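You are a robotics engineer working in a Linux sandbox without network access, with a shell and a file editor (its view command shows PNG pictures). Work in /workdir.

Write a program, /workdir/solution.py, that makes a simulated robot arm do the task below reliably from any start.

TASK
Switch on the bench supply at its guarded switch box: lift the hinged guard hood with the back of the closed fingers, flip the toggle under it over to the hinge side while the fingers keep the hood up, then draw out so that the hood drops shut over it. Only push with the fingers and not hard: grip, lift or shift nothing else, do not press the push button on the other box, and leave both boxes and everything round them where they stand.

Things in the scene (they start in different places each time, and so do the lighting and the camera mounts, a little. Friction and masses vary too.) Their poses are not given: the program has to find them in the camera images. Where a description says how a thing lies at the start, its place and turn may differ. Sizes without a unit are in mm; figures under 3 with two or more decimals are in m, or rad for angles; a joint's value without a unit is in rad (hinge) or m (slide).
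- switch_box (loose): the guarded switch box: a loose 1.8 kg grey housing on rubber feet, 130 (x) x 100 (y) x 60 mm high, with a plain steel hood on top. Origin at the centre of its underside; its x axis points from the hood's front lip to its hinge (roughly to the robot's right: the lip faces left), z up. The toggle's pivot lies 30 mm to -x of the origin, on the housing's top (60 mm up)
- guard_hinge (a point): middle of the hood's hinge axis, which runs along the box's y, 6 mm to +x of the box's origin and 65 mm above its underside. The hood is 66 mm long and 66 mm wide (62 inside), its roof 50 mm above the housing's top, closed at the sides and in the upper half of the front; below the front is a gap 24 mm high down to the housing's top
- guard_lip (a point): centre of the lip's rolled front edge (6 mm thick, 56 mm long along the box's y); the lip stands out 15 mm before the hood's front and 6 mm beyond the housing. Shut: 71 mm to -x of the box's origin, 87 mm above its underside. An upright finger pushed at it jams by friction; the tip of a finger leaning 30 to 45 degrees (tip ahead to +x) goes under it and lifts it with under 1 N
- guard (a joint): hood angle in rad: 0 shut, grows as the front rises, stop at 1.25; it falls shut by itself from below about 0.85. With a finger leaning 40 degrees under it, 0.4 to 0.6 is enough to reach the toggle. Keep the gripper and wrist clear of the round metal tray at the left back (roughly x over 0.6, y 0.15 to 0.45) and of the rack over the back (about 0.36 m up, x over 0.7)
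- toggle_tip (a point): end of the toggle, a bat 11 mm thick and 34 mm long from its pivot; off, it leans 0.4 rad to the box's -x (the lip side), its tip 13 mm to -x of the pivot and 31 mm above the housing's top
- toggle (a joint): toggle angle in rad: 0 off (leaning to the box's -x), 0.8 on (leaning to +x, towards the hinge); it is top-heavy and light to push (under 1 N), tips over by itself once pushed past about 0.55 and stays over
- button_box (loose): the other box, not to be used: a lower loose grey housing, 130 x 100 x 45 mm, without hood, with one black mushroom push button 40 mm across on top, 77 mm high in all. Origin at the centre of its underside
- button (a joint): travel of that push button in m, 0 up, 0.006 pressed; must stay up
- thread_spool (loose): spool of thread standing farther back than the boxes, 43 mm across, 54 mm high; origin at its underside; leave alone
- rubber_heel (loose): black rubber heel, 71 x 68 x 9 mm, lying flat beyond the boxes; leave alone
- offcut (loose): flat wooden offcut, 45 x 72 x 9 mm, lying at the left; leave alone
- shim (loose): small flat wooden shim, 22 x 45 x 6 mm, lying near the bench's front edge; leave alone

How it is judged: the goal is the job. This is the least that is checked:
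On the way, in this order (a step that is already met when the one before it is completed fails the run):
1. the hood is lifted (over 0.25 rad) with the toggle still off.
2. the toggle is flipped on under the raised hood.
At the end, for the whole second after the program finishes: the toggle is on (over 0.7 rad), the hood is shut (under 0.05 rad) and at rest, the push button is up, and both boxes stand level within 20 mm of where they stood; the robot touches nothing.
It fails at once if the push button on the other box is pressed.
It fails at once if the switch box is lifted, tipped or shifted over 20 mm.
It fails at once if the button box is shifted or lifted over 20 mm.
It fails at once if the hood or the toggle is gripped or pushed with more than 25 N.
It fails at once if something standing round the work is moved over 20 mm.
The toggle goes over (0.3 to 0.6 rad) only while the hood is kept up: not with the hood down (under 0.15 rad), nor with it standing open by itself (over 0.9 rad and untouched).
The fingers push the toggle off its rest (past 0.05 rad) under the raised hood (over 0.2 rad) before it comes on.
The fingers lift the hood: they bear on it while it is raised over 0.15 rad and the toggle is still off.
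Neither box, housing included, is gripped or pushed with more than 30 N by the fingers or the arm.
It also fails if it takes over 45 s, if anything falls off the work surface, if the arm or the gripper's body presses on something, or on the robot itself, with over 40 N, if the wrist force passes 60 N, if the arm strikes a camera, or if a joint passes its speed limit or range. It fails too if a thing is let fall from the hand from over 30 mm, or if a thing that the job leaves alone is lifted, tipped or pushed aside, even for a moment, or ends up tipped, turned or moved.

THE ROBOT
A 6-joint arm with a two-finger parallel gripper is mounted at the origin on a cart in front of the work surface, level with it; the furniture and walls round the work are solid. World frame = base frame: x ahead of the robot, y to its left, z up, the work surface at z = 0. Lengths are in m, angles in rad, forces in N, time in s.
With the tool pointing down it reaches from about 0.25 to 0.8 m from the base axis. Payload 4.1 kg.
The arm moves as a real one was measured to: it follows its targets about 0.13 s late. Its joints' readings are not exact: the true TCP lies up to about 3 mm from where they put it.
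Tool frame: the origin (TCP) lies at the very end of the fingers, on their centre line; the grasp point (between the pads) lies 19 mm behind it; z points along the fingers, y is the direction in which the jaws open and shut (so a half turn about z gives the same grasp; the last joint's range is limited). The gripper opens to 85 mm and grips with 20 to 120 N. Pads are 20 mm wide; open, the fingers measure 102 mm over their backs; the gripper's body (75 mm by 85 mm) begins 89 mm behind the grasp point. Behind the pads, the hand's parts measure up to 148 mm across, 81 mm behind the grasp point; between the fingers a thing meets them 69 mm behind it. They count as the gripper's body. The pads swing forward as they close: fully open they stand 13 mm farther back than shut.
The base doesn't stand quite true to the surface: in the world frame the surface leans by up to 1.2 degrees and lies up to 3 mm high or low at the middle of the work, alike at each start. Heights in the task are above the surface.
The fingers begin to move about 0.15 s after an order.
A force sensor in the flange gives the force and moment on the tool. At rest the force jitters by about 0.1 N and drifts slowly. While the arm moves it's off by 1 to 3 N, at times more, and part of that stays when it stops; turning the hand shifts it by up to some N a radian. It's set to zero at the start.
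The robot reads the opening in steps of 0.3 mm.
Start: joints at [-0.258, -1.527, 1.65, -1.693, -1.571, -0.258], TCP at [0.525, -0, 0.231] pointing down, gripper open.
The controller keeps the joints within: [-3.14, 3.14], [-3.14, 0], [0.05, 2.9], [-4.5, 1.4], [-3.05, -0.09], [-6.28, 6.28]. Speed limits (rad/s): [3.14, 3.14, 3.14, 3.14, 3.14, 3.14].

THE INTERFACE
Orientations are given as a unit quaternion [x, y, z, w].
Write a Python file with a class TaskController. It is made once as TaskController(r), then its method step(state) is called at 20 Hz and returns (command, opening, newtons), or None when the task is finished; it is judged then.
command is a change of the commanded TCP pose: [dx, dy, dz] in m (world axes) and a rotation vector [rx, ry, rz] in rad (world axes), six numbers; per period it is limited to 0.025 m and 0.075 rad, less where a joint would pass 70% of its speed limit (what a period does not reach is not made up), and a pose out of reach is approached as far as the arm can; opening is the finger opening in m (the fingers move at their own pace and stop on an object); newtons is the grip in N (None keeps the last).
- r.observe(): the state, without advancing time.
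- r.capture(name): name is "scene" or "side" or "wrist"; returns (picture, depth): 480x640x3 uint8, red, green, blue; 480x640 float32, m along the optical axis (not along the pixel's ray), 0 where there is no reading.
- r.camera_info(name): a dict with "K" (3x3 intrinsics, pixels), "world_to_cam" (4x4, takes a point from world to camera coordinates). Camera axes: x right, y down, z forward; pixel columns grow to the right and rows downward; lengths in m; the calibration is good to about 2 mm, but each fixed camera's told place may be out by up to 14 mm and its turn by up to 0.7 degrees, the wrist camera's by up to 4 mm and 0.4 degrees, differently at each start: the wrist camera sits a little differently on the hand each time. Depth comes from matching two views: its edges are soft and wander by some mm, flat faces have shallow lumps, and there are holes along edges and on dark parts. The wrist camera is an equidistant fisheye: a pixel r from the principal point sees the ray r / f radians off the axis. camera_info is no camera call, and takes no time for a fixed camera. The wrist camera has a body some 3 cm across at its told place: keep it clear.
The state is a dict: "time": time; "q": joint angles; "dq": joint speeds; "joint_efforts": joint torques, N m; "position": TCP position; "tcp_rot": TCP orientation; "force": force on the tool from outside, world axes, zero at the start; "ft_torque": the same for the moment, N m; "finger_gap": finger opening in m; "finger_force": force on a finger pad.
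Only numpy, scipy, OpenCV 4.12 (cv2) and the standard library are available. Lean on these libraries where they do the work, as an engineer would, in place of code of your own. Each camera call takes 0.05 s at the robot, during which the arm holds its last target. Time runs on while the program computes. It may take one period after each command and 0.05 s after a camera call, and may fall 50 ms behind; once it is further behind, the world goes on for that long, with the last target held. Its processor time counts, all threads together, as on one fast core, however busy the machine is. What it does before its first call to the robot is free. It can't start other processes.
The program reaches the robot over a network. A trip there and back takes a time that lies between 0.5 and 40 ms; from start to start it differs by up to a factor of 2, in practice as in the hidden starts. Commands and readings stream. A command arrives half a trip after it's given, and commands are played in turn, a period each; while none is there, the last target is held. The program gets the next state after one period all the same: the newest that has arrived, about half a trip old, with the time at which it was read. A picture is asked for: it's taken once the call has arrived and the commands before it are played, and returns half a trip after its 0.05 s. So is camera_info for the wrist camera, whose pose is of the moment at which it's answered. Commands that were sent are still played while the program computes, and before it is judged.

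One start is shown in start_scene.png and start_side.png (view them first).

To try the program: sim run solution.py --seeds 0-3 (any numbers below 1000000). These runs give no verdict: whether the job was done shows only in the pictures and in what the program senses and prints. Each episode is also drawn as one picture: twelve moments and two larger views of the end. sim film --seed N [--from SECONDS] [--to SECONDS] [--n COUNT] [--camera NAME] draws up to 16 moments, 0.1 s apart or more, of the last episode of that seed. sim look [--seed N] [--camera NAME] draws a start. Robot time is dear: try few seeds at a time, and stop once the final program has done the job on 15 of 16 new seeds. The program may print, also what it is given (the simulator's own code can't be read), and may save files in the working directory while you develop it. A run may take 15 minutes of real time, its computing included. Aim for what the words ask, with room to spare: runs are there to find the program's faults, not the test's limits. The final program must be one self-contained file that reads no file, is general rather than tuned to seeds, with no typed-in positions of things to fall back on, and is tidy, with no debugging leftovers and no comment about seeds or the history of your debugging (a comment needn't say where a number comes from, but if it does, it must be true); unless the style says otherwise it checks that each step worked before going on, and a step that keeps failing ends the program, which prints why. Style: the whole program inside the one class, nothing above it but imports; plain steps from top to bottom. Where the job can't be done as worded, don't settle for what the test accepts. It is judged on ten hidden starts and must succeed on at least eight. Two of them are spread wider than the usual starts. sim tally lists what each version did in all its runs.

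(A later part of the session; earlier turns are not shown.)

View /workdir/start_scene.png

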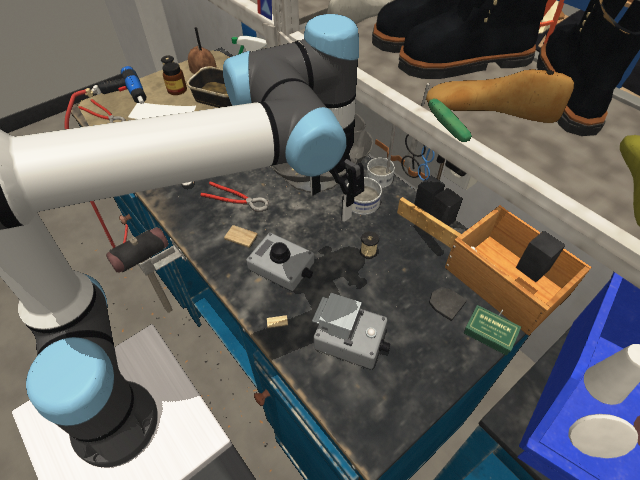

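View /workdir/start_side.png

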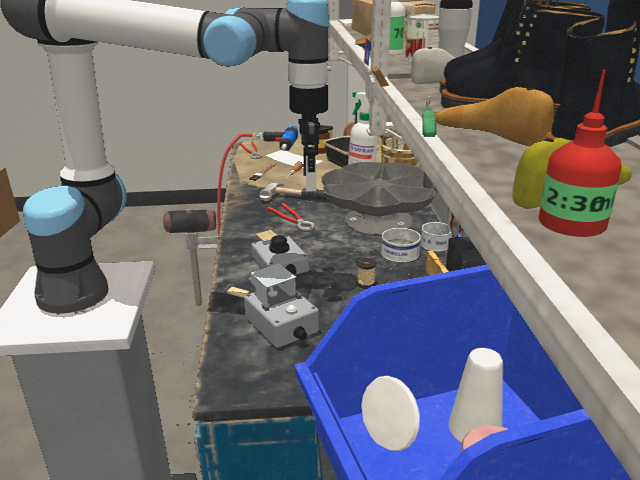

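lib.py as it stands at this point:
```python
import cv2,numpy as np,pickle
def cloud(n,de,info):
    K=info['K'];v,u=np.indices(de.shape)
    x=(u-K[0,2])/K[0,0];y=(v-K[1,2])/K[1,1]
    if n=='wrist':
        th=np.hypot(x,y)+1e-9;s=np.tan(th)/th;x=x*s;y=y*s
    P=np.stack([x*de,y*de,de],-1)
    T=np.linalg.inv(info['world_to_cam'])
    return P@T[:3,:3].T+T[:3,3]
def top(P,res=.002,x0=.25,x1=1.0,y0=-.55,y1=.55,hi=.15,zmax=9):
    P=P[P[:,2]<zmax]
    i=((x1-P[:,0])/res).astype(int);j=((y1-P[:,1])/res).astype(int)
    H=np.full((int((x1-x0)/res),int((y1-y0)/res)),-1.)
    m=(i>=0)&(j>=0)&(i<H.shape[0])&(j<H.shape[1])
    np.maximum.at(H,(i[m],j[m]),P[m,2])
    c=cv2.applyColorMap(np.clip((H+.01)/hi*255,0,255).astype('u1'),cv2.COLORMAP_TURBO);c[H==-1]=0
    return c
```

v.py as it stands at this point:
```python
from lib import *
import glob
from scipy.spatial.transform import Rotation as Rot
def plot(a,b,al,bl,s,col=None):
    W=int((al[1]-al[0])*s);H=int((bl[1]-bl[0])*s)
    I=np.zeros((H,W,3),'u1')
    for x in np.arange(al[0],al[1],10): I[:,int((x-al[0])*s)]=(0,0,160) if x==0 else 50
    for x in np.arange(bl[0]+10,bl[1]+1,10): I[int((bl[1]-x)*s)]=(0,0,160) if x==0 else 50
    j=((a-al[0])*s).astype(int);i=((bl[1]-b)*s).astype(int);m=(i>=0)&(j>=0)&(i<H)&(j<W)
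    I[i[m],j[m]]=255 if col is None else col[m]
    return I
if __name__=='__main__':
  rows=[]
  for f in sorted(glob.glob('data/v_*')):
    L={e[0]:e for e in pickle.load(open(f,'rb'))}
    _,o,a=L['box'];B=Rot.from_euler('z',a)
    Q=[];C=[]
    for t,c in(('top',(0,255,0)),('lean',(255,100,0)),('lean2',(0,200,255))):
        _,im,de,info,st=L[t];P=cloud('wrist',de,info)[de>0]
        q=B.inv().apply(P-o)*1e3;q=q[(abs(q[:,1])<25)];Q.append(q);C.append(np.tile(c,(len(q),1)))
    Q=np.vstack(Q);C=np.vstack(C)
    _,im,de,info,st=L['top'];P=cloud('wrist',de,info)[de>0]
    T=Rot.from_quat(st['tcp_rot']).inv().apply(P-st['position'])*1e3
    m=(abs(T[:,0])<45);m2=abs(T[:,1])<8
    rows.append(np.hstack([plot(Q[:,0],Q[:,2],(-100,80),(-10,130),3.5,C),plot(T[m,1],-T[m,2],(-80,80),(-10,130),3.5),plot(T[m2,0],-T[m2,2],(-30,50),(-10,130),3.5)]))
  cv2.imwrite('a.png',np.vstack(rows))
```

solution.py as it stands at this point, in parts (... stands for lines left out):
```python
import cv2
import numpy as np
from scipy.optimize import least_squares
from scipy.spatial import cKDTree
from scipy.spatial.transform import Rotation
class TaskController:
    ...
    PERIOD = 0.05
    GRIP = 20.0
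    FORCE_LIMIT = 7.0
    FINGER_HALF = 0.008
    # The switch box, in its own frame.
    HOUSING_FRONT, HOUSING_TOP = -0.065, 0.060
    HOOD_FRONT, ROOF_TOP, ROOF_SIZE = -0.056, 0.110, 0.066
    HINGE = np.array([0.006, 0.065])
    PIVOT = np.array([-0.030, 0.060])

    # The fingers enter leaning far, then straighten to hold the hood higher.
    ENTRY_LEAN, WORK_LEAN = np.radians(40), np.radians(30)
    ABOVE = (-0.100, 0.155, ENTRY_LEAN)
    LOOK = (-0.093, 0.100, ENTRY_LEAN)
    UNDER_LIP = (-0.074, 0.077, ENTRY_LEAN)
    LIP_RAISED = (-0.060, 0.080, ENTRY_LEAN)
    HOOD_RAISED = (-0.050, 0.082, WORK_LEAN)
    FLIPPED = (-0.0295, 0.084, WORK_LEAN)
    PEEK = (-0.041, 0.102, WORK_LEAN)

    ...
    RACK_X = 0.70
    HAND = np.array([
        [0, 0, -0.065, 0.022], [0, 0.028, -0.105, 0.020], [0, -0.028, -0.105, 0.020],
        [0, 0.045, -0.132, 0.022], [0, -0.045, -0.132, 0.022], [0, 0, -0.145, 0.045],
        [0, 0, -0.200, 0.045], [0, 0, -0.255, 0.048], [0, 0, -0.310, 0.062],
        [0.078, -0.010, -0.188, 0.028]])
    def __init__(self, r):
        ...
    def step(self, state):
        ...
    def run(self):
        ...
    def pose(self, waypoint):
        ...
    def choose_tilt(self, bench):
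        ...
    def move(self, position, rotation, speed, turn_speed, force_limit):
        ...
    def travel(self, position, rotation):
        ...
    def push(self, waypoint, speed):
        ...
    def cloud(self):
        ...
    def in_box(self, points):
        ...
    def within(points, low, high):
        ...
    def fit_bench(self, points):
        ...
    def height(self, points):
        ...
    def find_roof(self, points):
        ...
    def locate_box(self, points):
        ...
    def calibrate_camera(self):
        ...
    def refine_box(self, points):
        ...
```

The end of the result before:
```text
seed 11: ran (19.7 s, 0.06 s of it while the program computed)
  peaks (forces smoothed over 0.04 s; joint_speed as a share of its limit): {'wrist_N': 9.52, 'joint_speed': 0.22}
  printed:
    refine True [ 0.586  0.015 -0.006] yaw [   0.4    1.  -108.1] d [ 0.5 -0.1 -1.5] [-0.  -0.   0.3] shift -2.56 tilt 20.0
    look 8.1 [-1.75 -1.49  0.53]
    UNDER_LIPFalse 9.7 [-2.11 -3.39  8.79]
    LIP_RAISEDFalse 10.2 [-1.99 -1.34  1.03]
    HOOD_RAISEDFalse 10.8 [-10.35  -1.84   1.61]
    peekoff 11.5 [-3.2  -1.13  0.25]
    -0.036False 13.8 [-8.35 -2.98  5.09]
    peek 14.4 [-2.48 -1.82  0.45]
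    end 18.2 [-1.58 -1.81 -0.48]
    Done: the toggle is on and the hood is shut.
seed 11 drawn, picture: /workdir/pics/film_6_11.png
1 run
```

```bash
cd /workdir; cat > v3.py <<'E'
from lib import *
from v import plot
import glob,os,sys
f=max(glob.glob('data/e_*'),key=os.path.getmtime) if len(sys.argv)<2 else sys.argv[1]
log,tr=pickle.load(open(f,'rb'))
np.set_printoptions(suppress=True,precision=1,linewidth=150)
for t in tr[::2]:
    if t[1]>-101 and t[3]<105: print('%.2f'%t[0],t[1:])
T=[]
for tag,im,P,p in log:
    q=P[abs(P[:,1])<.012]*1e3
    a=plot(q[:,0],q[:,2],(-110,20),(40,160),3)
    b=cv2.resize(im[180:360,270:465,::-1],(390,360));cv2.putText(b,tag,(5,20),0,.7,(0,255,255),2)
    T.append(np.hstack([b,a]))
T=T[-12:]
while len(T)%2:T.append(T[0]*0)
cv2.imwrite('a.png',np.vstack([np.hstack(T[i:i+2]) for i in range(0,len(T),2)]))
E
python3 v3.py
```

View /workdir/a.png

View /workdir/pics/film_6_11.png

```text
7.03 [-99.6  -0.1  99.2  -2.2  -2.    0.1]
7.12 [-99.2  -0.1  95.7  -1.9  -2.1   0.3]
7.22 [-99.1  -0.   95.   -1.6  -2.1   0.6]
7.33 [-99.2  -0.   94.9  -1.7  -2.    0.5]
7.62 [-99.6   0.6  96.3  -1.9  -1.7   0.7]
7.72 [-99.6   0.5  96.1  -2.5  -1.6   1. ]
7.82 [-99.3   0.2  95.3  -1.7  -1.4   0.1]
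7.92 [-99.2  -0.   94.9  -1.9  -1.4  -0.1]
8.02 [-99.2  -0.   94.9  -2.   -1.5   0.3]
8.12 [-99.1  -0.   94.9  -1.7  -1.5   0.5]
8.38 [-99.1  -0.   94.8  -2.   -1.2   0.6]
8.48 [-99.    0.   94.7  -2.3  -1.5   0.4]
8.58 [-98.6   0.   94.1  -2.3  -1.6   0.3]
8.68 [-97.7   0.   93.1  -2.3  -1.8   0.2]
8.78 [-96.5   0.   91.7  -2.3  -2.    0.6]
8.88 [-95.    0.   89.9  -1.6  -1.3   0.4]
8.98 [-93.3  -0.   87.8  -1.9  -1.6   0.4]
9.08 [-91.4   0.   85.5  -1.8  -1.6   0.6]
9.18 [-89.5   0.   83.2  -1.6  -1.1   0.8]
9.28 [-87.5  -0.   80.8  -2.2  -0.9   0.6]
9.38 [-85.7  -0.   78.5  -2.6  -1.6   0.7]
9.48 [-84.    0.   76.5  -2.   -1.9   0.1]
9.58 [-82.5  -0.   74.7  -1.8  -1.6   1.2]
9.68 [-81.5   0.2  73.9  -1.4  -2.6   7.1]
9.95 [-80.1   0.5  72.8   1.7  -2.1   7.5]
10.05 [-79.9   0.5  72.7  -0.4  -1.3   5.6]
10.15 [-79.2   0.2  72.5  -2.5  -1.4   2.3]
10.42 [-75.5  -0.   72.9  -2.8  -1.6   0.2]
10.52 [-75.3  -0.   72.9  -3.1  -1.1  -0.1]
10.62 [-74.6  -0.1  73.1  -2.   -1.3  -0.1]
10.72 [-73.3  -0.   73.4  -2.3  -1.    0. ]
10.99 [-69.7   0.   74.9  -7.7  -1.2   1.9]
11.09 [-69.6   0.   74.9  -7.6  -1.6   1.8]
11.19 [-69.3   0.   75.3  -8.5  -1.8   1.4]
11.29 [-68.6   0.   76.2  -8.2  -1.3   1.6]
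11.39 [-67.4   0.   77.7  -8.1  -2.    1.5]
11.49 [-65.6  -0.   79.5  -3.2  -1.1   0.2]
11.77 [-63.    0.   82.5  -3.   -1.2   0.6]
11.87 [-62.4  -0.   82.   -3.2  -2.    0.7]
11.97 [-60.9  -0.   80.8  -3.2  -1.9   1.4]
12.07 [-58.8  -0.   79.3  -3.3  -1.9   0.7]
12.17 [-57.4   0.   78.5  -2.5  -1.4   1.2]
12.27 [-57.1   0.   78.2  -2.6  -1.4   1. ]
12.37 [-57.1   0.   78.1  -2.4  -1.1   1.2]
12.47 [-57.1   0.   78.1  -2.5  -0.7   1. ]
12.57 [-57.    0.   78.1  -2.9  -1.1   0.9]
12.67 [-56.8   0.   78.1  -3.   -1.3   0.3]
12.77 [-56.3   0.   78.2  -2.7  -0.8   0.4]
12.87 [-55.5   0.   78.3  -2.6  -1.1   0.6]
12.97 [-54.4   0.   78.4  -3.   -1.3  -0. ]
13.07 [-53.2   0.   78.6  -3.   -1.9   0.4]
13.17 [-51.7   0.   78.8  -2.8  -1.4   0.9]
13.27 [-50.3  -0.   79.   -2.2  -1.7   0.5]
13.37 [-48.8   0.   79.2  -2.5  -1.9   0. ]
13.47 [-47.4   0.   79.4  -4.4  -2.    1.4]
13.57 [-46.3   0.1  79.8  -6.   -2.4   3. ]
13.67 [-45.4   0.2  80.1  -7.4  -2.5   4.2]
13.77 [-44.6   0.2  80.4  -8.5  -2.4   4.6]
14.04 [-43.8   0.3  80.6  -9.3  -2.5   5.4]
14.14 [-43.8   0.3  80.7  -8.9  -2.4   5.2]
14.24 [-43.9   0.2  81.3  -7.5  -2.1   4. ]
14.34 [-44.    0.1  82.6  -4.8  -2.2   1.5]
14.62 [-44.9   0.   86.6  -1.1  -1.3  -0.1]
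14.72 [-45.   -0.   86.7  -1.6  -1.3   0.5]
14.82 [-45.7   0.   86.2  -1.6  -1.4   1.1]
14.92 [-47.3   0.   85.2  -2.5  -1.5   2.2]
15.02 [-49.4   0.   83.6  -1.1  -1.5   0.5]
15.12 [-51.8  -0.   81.8  -1.3  -1.4   0.7]
15.22 [-54.   -0.   80.1  -1.4  -2.    0.2]
15.32 [-55.8  -0.   78.9  -1.5  -1.2   0.8]
15.42 [-56.6  -0.   78.2  -1.1  -1.5   0.5]
15.52 [-56.9  -0.   78.   -1.2  -2.    0.5]
15.62 [-56.9  -0.   78.   -1.3  -1.8   0.4]
15.72 [-56.9  -0.   78.   -1.2  -1.7   0.8]
15.82 [-57.   -0.   78.   -1.   -1.5   0.5]
15.92 [-57.3  -0.   77.9  -0.6  -1.7   0.3]
16.02 [-58.1  -0.   77.6  -1.2  -1.2   0.7]
16.12 [-59.3  -0.   77.1  -1.5  -1.3  -0.3]
16.22 [-60.8  -0.   76.6  -1.5  -1.6  -0.2]
16.32 [-62.4  -0.1  76.   -1.9  -1.2   0.3]
16.42 [-63.9  -0.   75.5  -2.3  -2.3  -0.2]
16.52 [-65.1  -0.   75.2  -1.3  -1.5   0.1]
16.62 [-65.8  -0.1  74.8  -2.1  -1.9  -0.3]
16.72 [-66.1  -0.1  74.8  -1.7  -1.9   0.3]
16.82 [-66.2  -0.   74.8  -1.6  -1.7  -0.2]
16.92 [-66.1  -0.   74.8  -1.6  -2.1   0.1]
17.02 [-66.2  -0.   74.8  -1.4  -1.5   0. ]
17.12 [-66.6  -0.   74.7  -1.2  -1.6   0.1]
17.22 [-67.9  -0.   74.5  -0.8  -1.3   0.3]
17.32 [-70.   -0.   74.   -1.3  -2.1  -0.2]
17.42 [-72.7  -0.   73.5  -1.3  -0.8   0.1]
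17.52 [-75.5   0.   72.9  -1.7  -0.7  -0.3]
17.62 [-77.8  -0.   72.4  -2.6  -0.1  -0.2]
17.72 [-79.1   0.   72.1   5.   -1.7   2.6]
17.82 [-79.5   0.3  72.3   2.2  -0.    5.9]
17.92 [-80.1   0.4  72.7   1.4  -0.8   5.7]
18.02 [-80.5   0.3  73.1   1.7  -0.9   3.5]
18.12 [-81.5   0.1  73.8  -1.4  -1.5   0.5]
18.22 [-82.7  -0.   75.1  -1.6  -1.8  -0.5]
```

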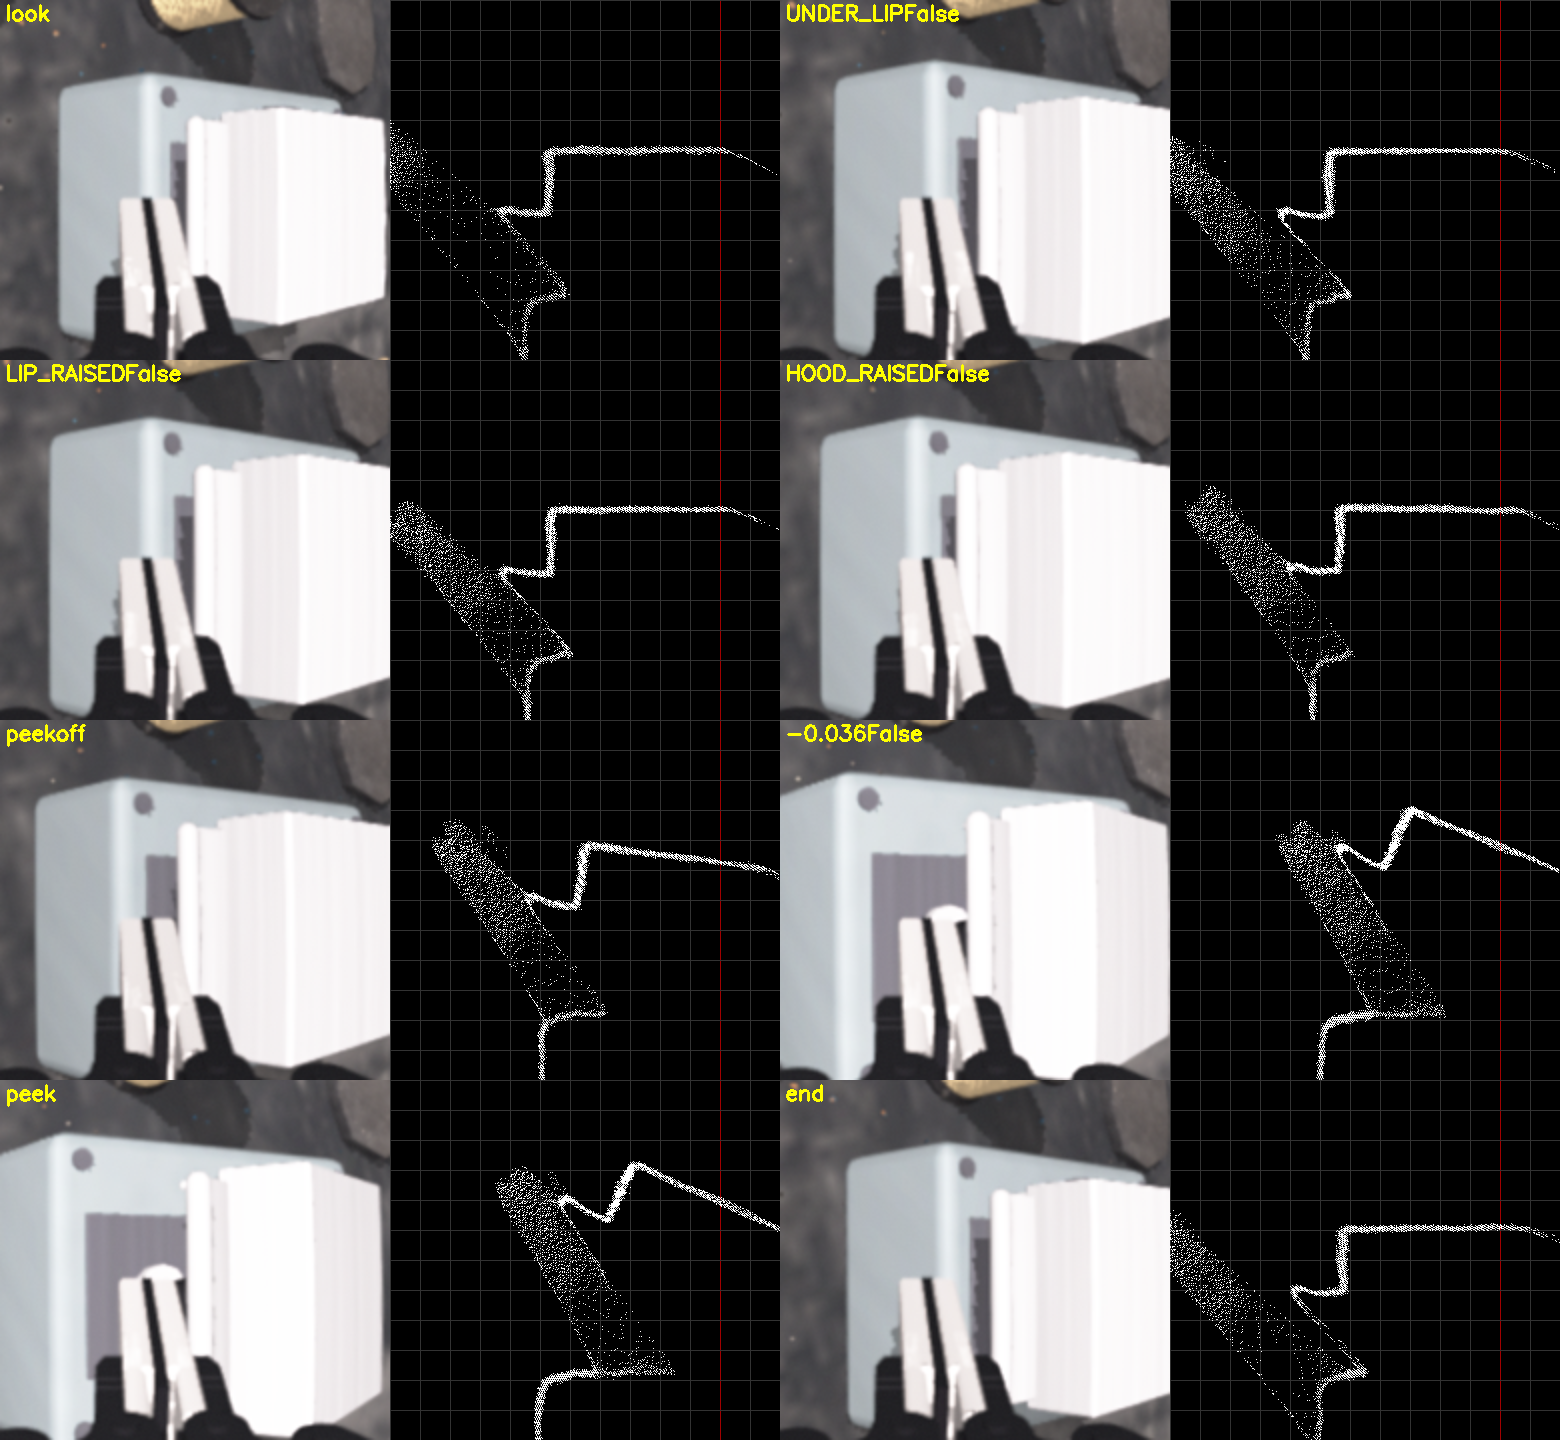

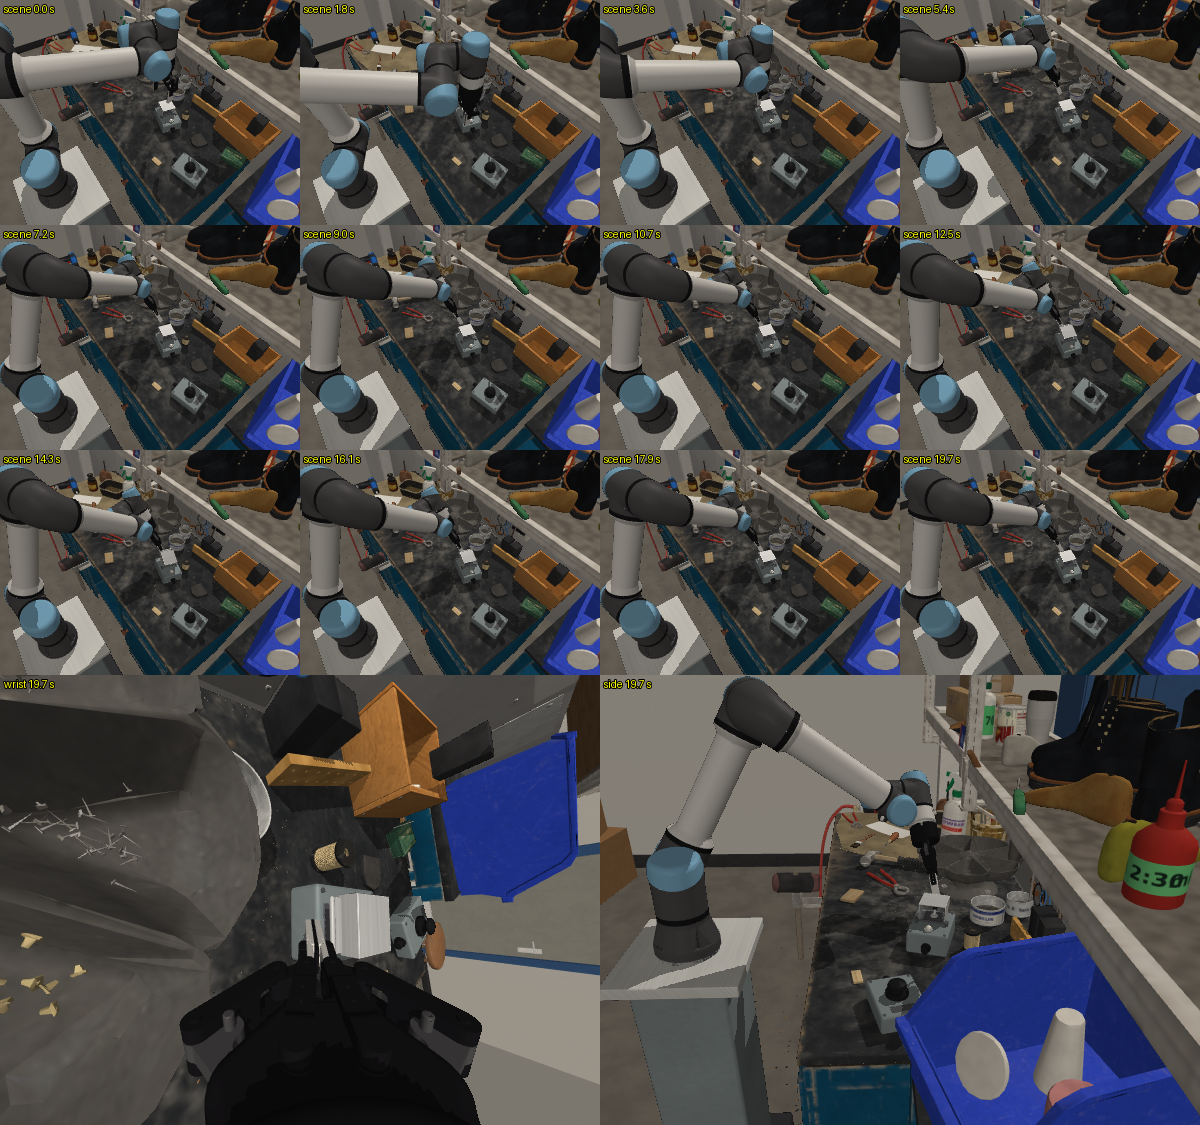

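```bash
cd /workdir; cat > v4.py <<'E'
from lib import *
from v import plot
from solution import *
d=pickle.load(open('data/p1.pkl','rb'))
P=cloud('wrist',*d['wrist'][1:])[d['wrist'][1]>0]
class R:
    def camera_info(s,n): return d['wrist'][2]
c=TaskController(R()); c.fit_bench(P); print(c.plane)
c.box_origin=np.array([.586,.015,-.006]);c.box_turn=Rotation.from_euler('xyz',[.4,1,-108.1],True);c.tilt=np.radians(20)
p,rot=c.pose((-.0825+.0061,.0747+.0051,np.radians(40)))
cen=p+rot.apply(c.HAND[:,:3]);print(cen.round(3))
h=c.height(P);T=P[(h>.03)&(h<.16)&(P[:,1]>.13)&(P[:,0]>.55)]
print((cKDTree(T).query(cen,k=[10])[0][:,0]-c.HAND[:,3]).round(3))
Q=rot.inv().apply(T-p);print(Q[np.argsort(np.hypot(Q[:,0],Q[:,1]))[:10]].round(3))
m=(h>.09)&(h<.16)&(P[:,1]>.1)&(P[:,0]>.55);A=P[m]*1e3
col=cv2.applyColorMap(np.clip((h[m]-.09)/.05*255,0,255).astype('u1')[:,None],cv2.COLORMAP_TURBO)[:,0]
I=plot(-A[:,1],A[:,0],(-450,-50),(500,800),2,col)
for (x,y,z),r in zip(cen*1e3,c.HAND[:,3]*1e3): cv2.circle(I,(int((-y+450)*2),int((800-x)*2)),int(r*2),(255,255,255))
im=d['wrist'][0][270:420,180:300,::-1]
cv2.imwrite('a.png',np.hstack([I,cv2.resize(cv2.convertScaleAbs(im,alpha=2.5),None,fx=4,fy=4,interpolation=2)]))
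E
python3 v4.py; sim film --seed 11 --from 9.6 --to 14 --n 4 --camera side
```

View /workdir/a.png

```text
[ 0.00990884  0.02557177 -0.00297494]
[[0.601 0.136 0.117]
 [0.589 0.142 0.164]
 [0.602 0.183 0.129]
 [0.58  0.148 0.194]
 [0.603 0.214 0.138]
 [0.59  0.19  0.176]
 [0.582 0.226 0.216]
 [0.573 0.263 0.256]
 [0.565 0.3   0.296]
 [0.66  0.219 0.222]]
[ 0.045  0.062  0.009  0.079 -0.005  0.018  0.047  0.084  0.109  0.069]
[[ 0.011 -0.052 -0.113]
 [ 0.016 -0.051 -0.11 ]
 [ 0.013 -0.052 -0.111]
 [ 0.014 -0.052 -0.11 ]
 [ 0.017 -0.051 -0.11 ]
 [ 0.011 -0.053 -0.112]
 [ 0.014 -0.052 -0.111]
 [ 0.018 -0.051 -0.109]
 [ 0.015 -0.052 -0.11 ]
 [ 0.015 -0.052 -0.111]]
picture: /workdir/pics/part_0_11.png
```

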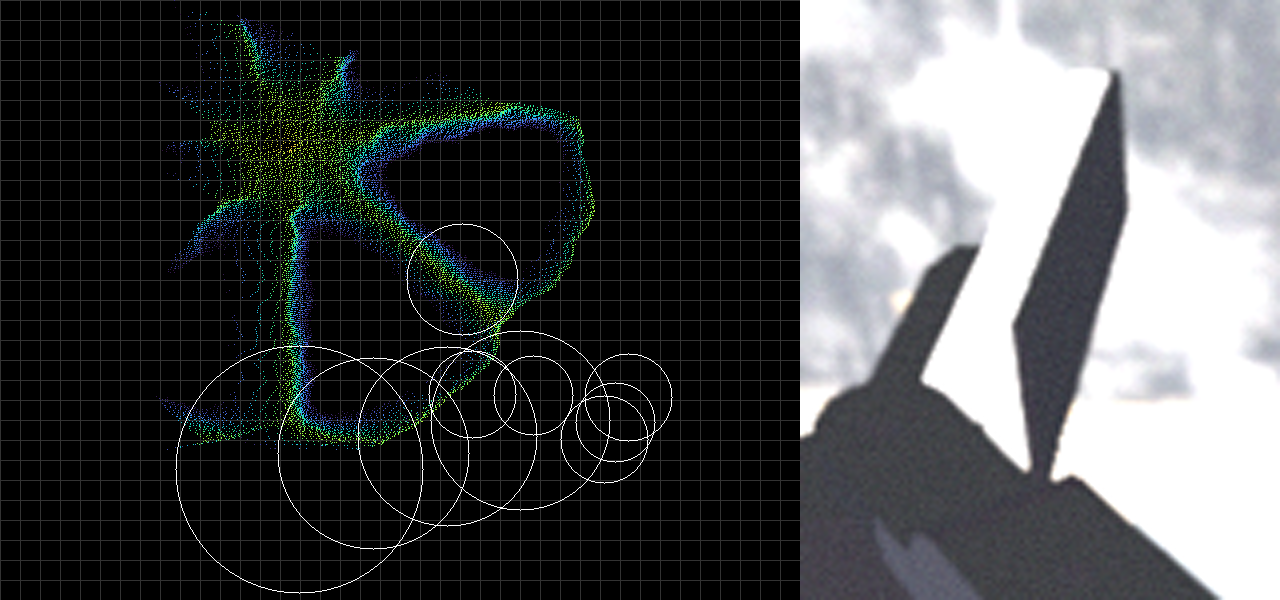

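```bash
cd /workdir; python3 - <<'E'
s=open('solution.py').read()
s=s.replace("np.radians(40), np.radians(30)","np.radians(35), np.radians(35)").replace("(-0.093, 0.100, ENTRY_LEAN)","(-0.090, 0.102, ENTRY_LEAN)")
open('solution.py','w').write(s)
e=open('exp.txt').read()
e=e[:e.index('    def experiment')]
open('hook.txt','w').write(e)
e+='''    def lip(s,th,d,L=35):
        L=np.radians(L);ph=np.arctan2(22,77)+th
        p=s.HINGE+.08008*np.array([-np.cos(ph),np.sin(ph)])-.003*np.array([np.cos(L),np.sin(L)])+d*np.array([np.sin(L),-np.cos(L)])
        return (*p,L)
    def experiment(s):
        L=np.radians(35)
        for th,d in [(-.055,.014),(.2,.013),(.4,.013),(.6,.013)]:
            ok=yield from s.push(s.lip(th,d),.03); print(th,ok)
        s.snap('high')
        p,R=s.pose(s.lip(.6,.013)); yield from s.move(p+s.box_turn.apply([0,-.012,0]),R,.03,.2,7); s.snap('side')
        yield from s.push(s.lip(.6,.013),.03)
        yield from s.push(s.lip(.26,.016),.03)
        ok=yield from s.push(s.lip(.26,.027),.02); s.snap('in'+str(ok))
        for x,z in [(-.04,.087),(-.035,.088),(-.033,.089),(-.031,.089),(-.029,.089),(-.027,.089),(-.025,.089)]:
            ok=yield from s.push((x,z,L),.01); s.snap(f'{x}{ok}')
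            if not ok: break
        yield from s.push(s.lip(.48,.025),.02)
        yield from s.push(s.lip(.6,.013),.02); s.snap('high')
        yield from s.move(p+s.box_turn.apply([0,-.012,0]),R,.03,.2,7); s.snap('side')
        for th,d in [(.3,.013),(-.055,.012),(-.055,-.02)]:
            ok=yield from s.push(s.lip(th,d),.03); print(th,ok)
'''
open('exp.txt','w').write(e)
E
cat solution.py exp.txt > dev.py; sim run dev.py --seeds 19; python3 v3.py | awk 'NR%2==0'
```

View /workdir/a.png

```text
seed 19: ran (28.53 s, 0.12 s of it while the program computed)
  peaks (forces smoothed over 0.04 s; joint_speed as a share of its limit): {'wrist_N': 11.22, 'joint_speed': 0.21}
  printed:
    refine True [ 0.59  -0.132 -0.006] yaw [  1.1   1.  -81.9] d [ 1.8  0.  -1.7] [-0.  -0.  -0.1] shift 0.45 tilt 0.0
    -0.055 True
    0.2 True
    0.4 True
    0.6 True
    high 11.4 [-0.39  0.07 -1.18]
    side 12.4 [-0.47  0.92 -0.82]
    inTrue 15.5 [-1.36  0.6  -0.5 ]
    -0.04True 17.1 [-1.31 -0.38 -0.27]
    -0.035True 18.2 [-0.82 -0.18 -1.23]
    -0.033True 18.9 [-1.28 -0.18 -1.13]
    -0.031True 19.7 [-1.48 -0.46 -1.23]
    -0.029False 20.1 [-7.63 -2.27  4.23]
    high 22.1 [ 0.41  0.72 -1.88]
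    side 23.1 [-1.    0.77 -1.2 ]
    0.3 True
    -0.055 True
    -0.055 True
    Done: the toggle is on and the hood is shut.
seed 19 drawn, picture: /workdir/pics/film_7_19.png
1 run
5.84 [-96.7  -0.1  98.3  -0.    0.   -0.6]
6.04 [-96.6  -0.   97.4  -0.   -0.5  -0.4]
6.47 [-97.9  -0.2  98.7  -0.2  -0.1  -0.4]
6.67 [-96.7  -0.   97.5  -0.3  -0.1  -0.4]
6.87 [-96.6  -0.   97.4  -0.6  -0.1  -0.2]
7.07 [-96.3   0.   97.1  -0.4   0.2  -0.8]
7.27 [-94.3   0.   94.2   0.1   0.2  -0.5]
7.47 [-90.2   0.   88.7  -0.2   0.3  -0.2]
7.67 [-85.    0.   81.5  -0.4   0.2  -0.9]
7.87 [-79.8  -0.   74.3  -0.   -0.1  -0.9]
8.07 [-75.6  -0.   68.5  -0.8  -0.6  -0.4]
8.27 [-73.4  -0.   65.4  -0.5  -0.3  -1. ]
8.47 [-73.1  -0.   65.   -0.8  -0.6  -1.1]
8.67 [-73.1  -0.   65.   -0.8  -0.1  -1.4]
8.87 [-72.1  -0.   68.   -0.6  -0.2  -1.7]
9.07 [-69.7   0.   75.7  -1.3   0.   -1.5]
9.27 [-67.3   0.   82.9  -0.1  -0.5  -1.5]
9.47 [-66.7   0.   84.8  -0.2  -0.   -2. ]
9.67 [-66.7   0.   84.9  -0.7   0.   -1.6]
9.87 [-65.6  -0.   86.6  -1.8   0.1  -0.6]
10.07 [-61.3   0.   93.1  -1.2   0.5  -1.8]
10.27 [-58.3   0.1  97.8   0.3  -0.3  -1.4]
10.47 [-57.9   0.   98.3  -0.2  -0.1  -1.8]
10.67 [-57.7  -0.   98.5  -1.   -0.7  -1.7]
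10.87 [-54.   -0.  102.3  -1.4   0.7  -1.6]
13.87 [-54.5   0.   98.4  -0.6   0.1  -0.3]
14.07 [-59.3  -0.   91.5  -0.8   0.7  -1.4]
14.27 [-62.1  -0.   87.3  -0.5   0.6  -1.2]
14.47 [-62.6  -0.   86.7  -0.8   0.6  -0.6]
14.67 [-62.6  -0.   86.6  -0.3   0.4  -0.6]
14.87 [-61.4   0.1  84.9  -1.8   0.2  -0.4]
15.07 [-58.5   0.   80.6  -1.1   0.7  -0.7]
15.27 [-56.6  -0.   77.9  -1.3   0.4  -0.6]
15.47 [-56.4  -0.   77.6  -1.2   0.1  -0.3]
15.82 [-56.3   0.   77.6  -0.8   0.8  -0.2]
16.02 [-55.4   0.   78.1  -1.4   0.7  -1.5]
16.22 [-53.3   0.   79.2  -1.4  -0.2  -0.8]
16.42 [-50.6   0.   80.5  -1.8  -0.1  -0.7]
16.62 [-48.2   0.   81.7  -1.9   0.2  -1.1]
16.82 [-46.8   0.   82.3  -1.5  -0.4  -0.7]
17.02 [-46.6   0.   82.4  -1.7  -0.2  -0.5]
17.37 [-46.6   0.1  82.5  -2.1  -0.3  -0.7]
17.57 [-45.5   0.   82.7  -1.2  -0.2  -1.5]
17.77 [-42.9   0.   83.2  -1.2   0.   -1.3]
17.97 [-41.7   0.   83.5  -0.7   0.   -1.1]
18.17 [-41.6   0.   83.4  -0.8  -0.2  -1.2]
18.52 [-41.1   0.   83.7  -0.6  -0.1  -1.2]
18.72 [-39.7  -0.   84.4  -0.9   0.1  -1.4]
18.92 [-39.6   0.   84.4  -1.3  -0.2  -1.1]
19.27 [-39.1   0.   84.4  -1.1   0.6  -1.3]
19.47 [-37.7  -0.   84.4  -1.5   0.3  -1. ]
19.67 [-37.6   0.   84.4  -1.5  -0.5  -1.2]
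20.02 [-37.1   0.1  84.5  -3.3  -0.8   1.1]
20.37 [-35.9   0.3  84.9  -8.2  -2.4   5. ]
20.57 [-37.1   0.   85.7  -0.8   0.2  -1.7]
20.77 [-38.6  -0.   87.2   0.    0.8  -1.5]
20.97 [-39.7  -0.   90.2  -0.1   0.2  -1.4]
21.17 [-41.5  -0.   95.1  -0.3   0.5  -1.6]
21.37 [-43.5   0.  100.8  -0.1   0.5  -1.1]
23.67 [-51.2  -8.6 104.6  -0.8  -0.1  -0.9]
23.87 [-56.5  -4.7  98.7   0.5  -0.4  -1.5]
24.07 [-60.9  -1.3  93.7  -0.5   0.2  -1.4]
24.27 [-62.5  -0.1  91.9  -0.7  -0.1  -1.1]
24.47 [-62.6  -0.   91.8  -0.7   0.1  -1.2]
24.67 [-62.9   0.   91.3  -0.6   0.3  -1.3]
24.87 [-64.9   0.   87.   -0.2   0.5  -0. ]
25.07 [-68.3  -0.   79.5  -0.9  -0.3  -0.9]
25.27 [-71.8  -0.   71.9  -0.7   0.6  -1. ]
25.47 [-73.9  -0.   67.4  -1.   -0.1  -1.1]
25.67 [-74.2  -0.   66.6  -0.5  -0.2  -0.5]
25.87 [-74.2   0.   66.6  -0.1  -0.2  -0.7]
26.07 [-75.4  -0.   68.3  -0.5   0.2  -1.1]
26.27 [-78.9  -0.   73.3  -0.3   0.2  -1.5]
26.47 [-83.9  -0.   80.3   0.1   0.2  -1.5]
26.67 [-88.7   0.   87.2  -0.4   0.5  -1.1]
26.87 [-91.8   0.   91.7  -0.2   0.4  -1.2]
27.07 [-92.5   0.   92.8  -0.1   0.3  -1.1]
```

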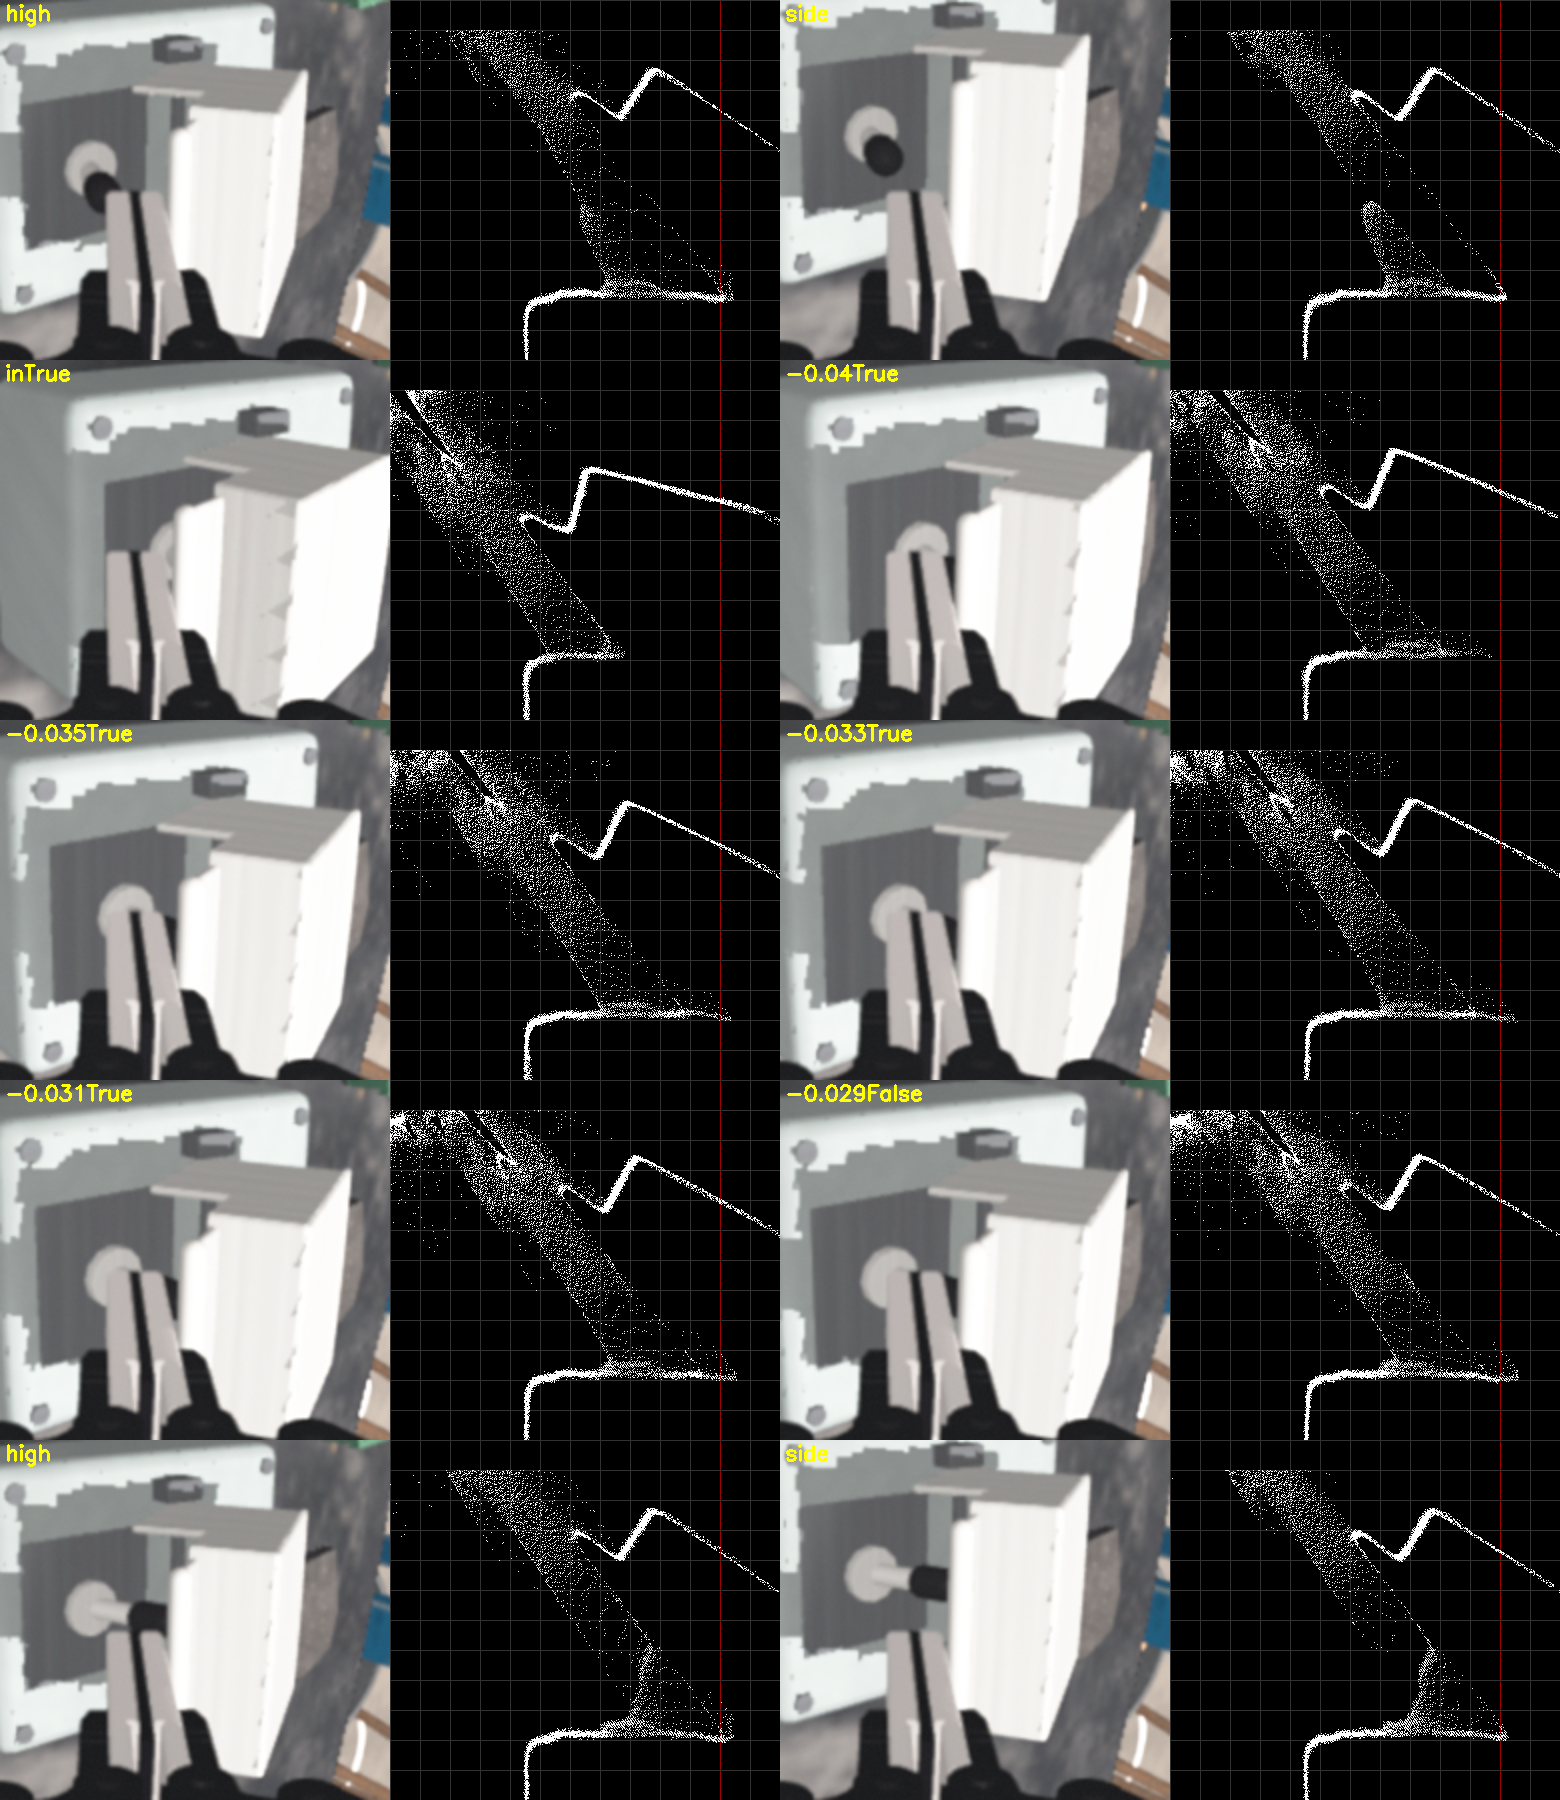

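```bash
cd /workdir; python3 - <<'E'
e=open('exp.txt').read()
e=e[:e.index('    def experiment')].replace('L=35','L=40')
e+='''    def experiment(s):
        for th,d,L in [(-.08,.014,30),(.2,.011,30),(.4,.012,40)]:
            ok=yield from s.push(s.lip(th,d,L),.04); print(th,ok)
        p,R=s.pose(s.lip(.6,.013));p=p+s.box_turn.apply([0,-.012,0])
        for d in (.031,.033,.035,.037):
            for th,dd,v in [(.22,.016,.05),(.22,.026,.03),(.38,d,.02),(.48,d,.02),(.6,d,.03)]:
                ok=yield from s.push(s.lip(th,dd),v)
                if not ok: print('force',th,dd)
            yield from s.move(p,R,.05,.2,7); s.snap(f'side{d}')
            P=s.log[-1][2]
            n=[len(s.within(P,[x-.007,-.005,.076],[x+.007,.005,.094])) for x in (-.042,-.021)];print(n)
            if n[1]>n[0]: break
        for th,d,L in [(.3,.013,30),(-.08,.012,30),(-.08,-.02,30)]:
            ok=yield from s.push(s.lip(th,d,L),.05); print(th,ok)
'''
open('exp.txt','w').write(e)
E
cat solution.py exp.txt > dev.py; sim run dev.py --seeds 19; python3 v3.py >/dev/null
```

View /workdir/a.png

```text
seed 19: ran (25.14 s, 0.13 s of it while the program computed)
  peaks (forces smoothed over 0.04 s; joint_speed as a share of its limit): {'wrist_N': 1.3, 'joint_speed': 0.21}
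  printed:
    refine True [ 0.591 -0.132 -0.006] yaw [  1.1   1.  -81.8] d [ 2.   0.5 -1.5] [ 0.   0.  -0.1] shift 0.64 tilt 0.0
    -0.08 True
    0.2 True
    0.4 True
    side0.031 15.2 [-0.84  0.35 -1.81]
    [173, 18]
    side0.033 20.4 [-0.74  0.58 -1.45]
    [4, 47]
    0.3 True
    -0.08 True
    -0.08 True
    Done: the toggle is on and the hood is shut.
seed 19 drawn, picture: /workdir/pics/film_8_19.png
1 run
```

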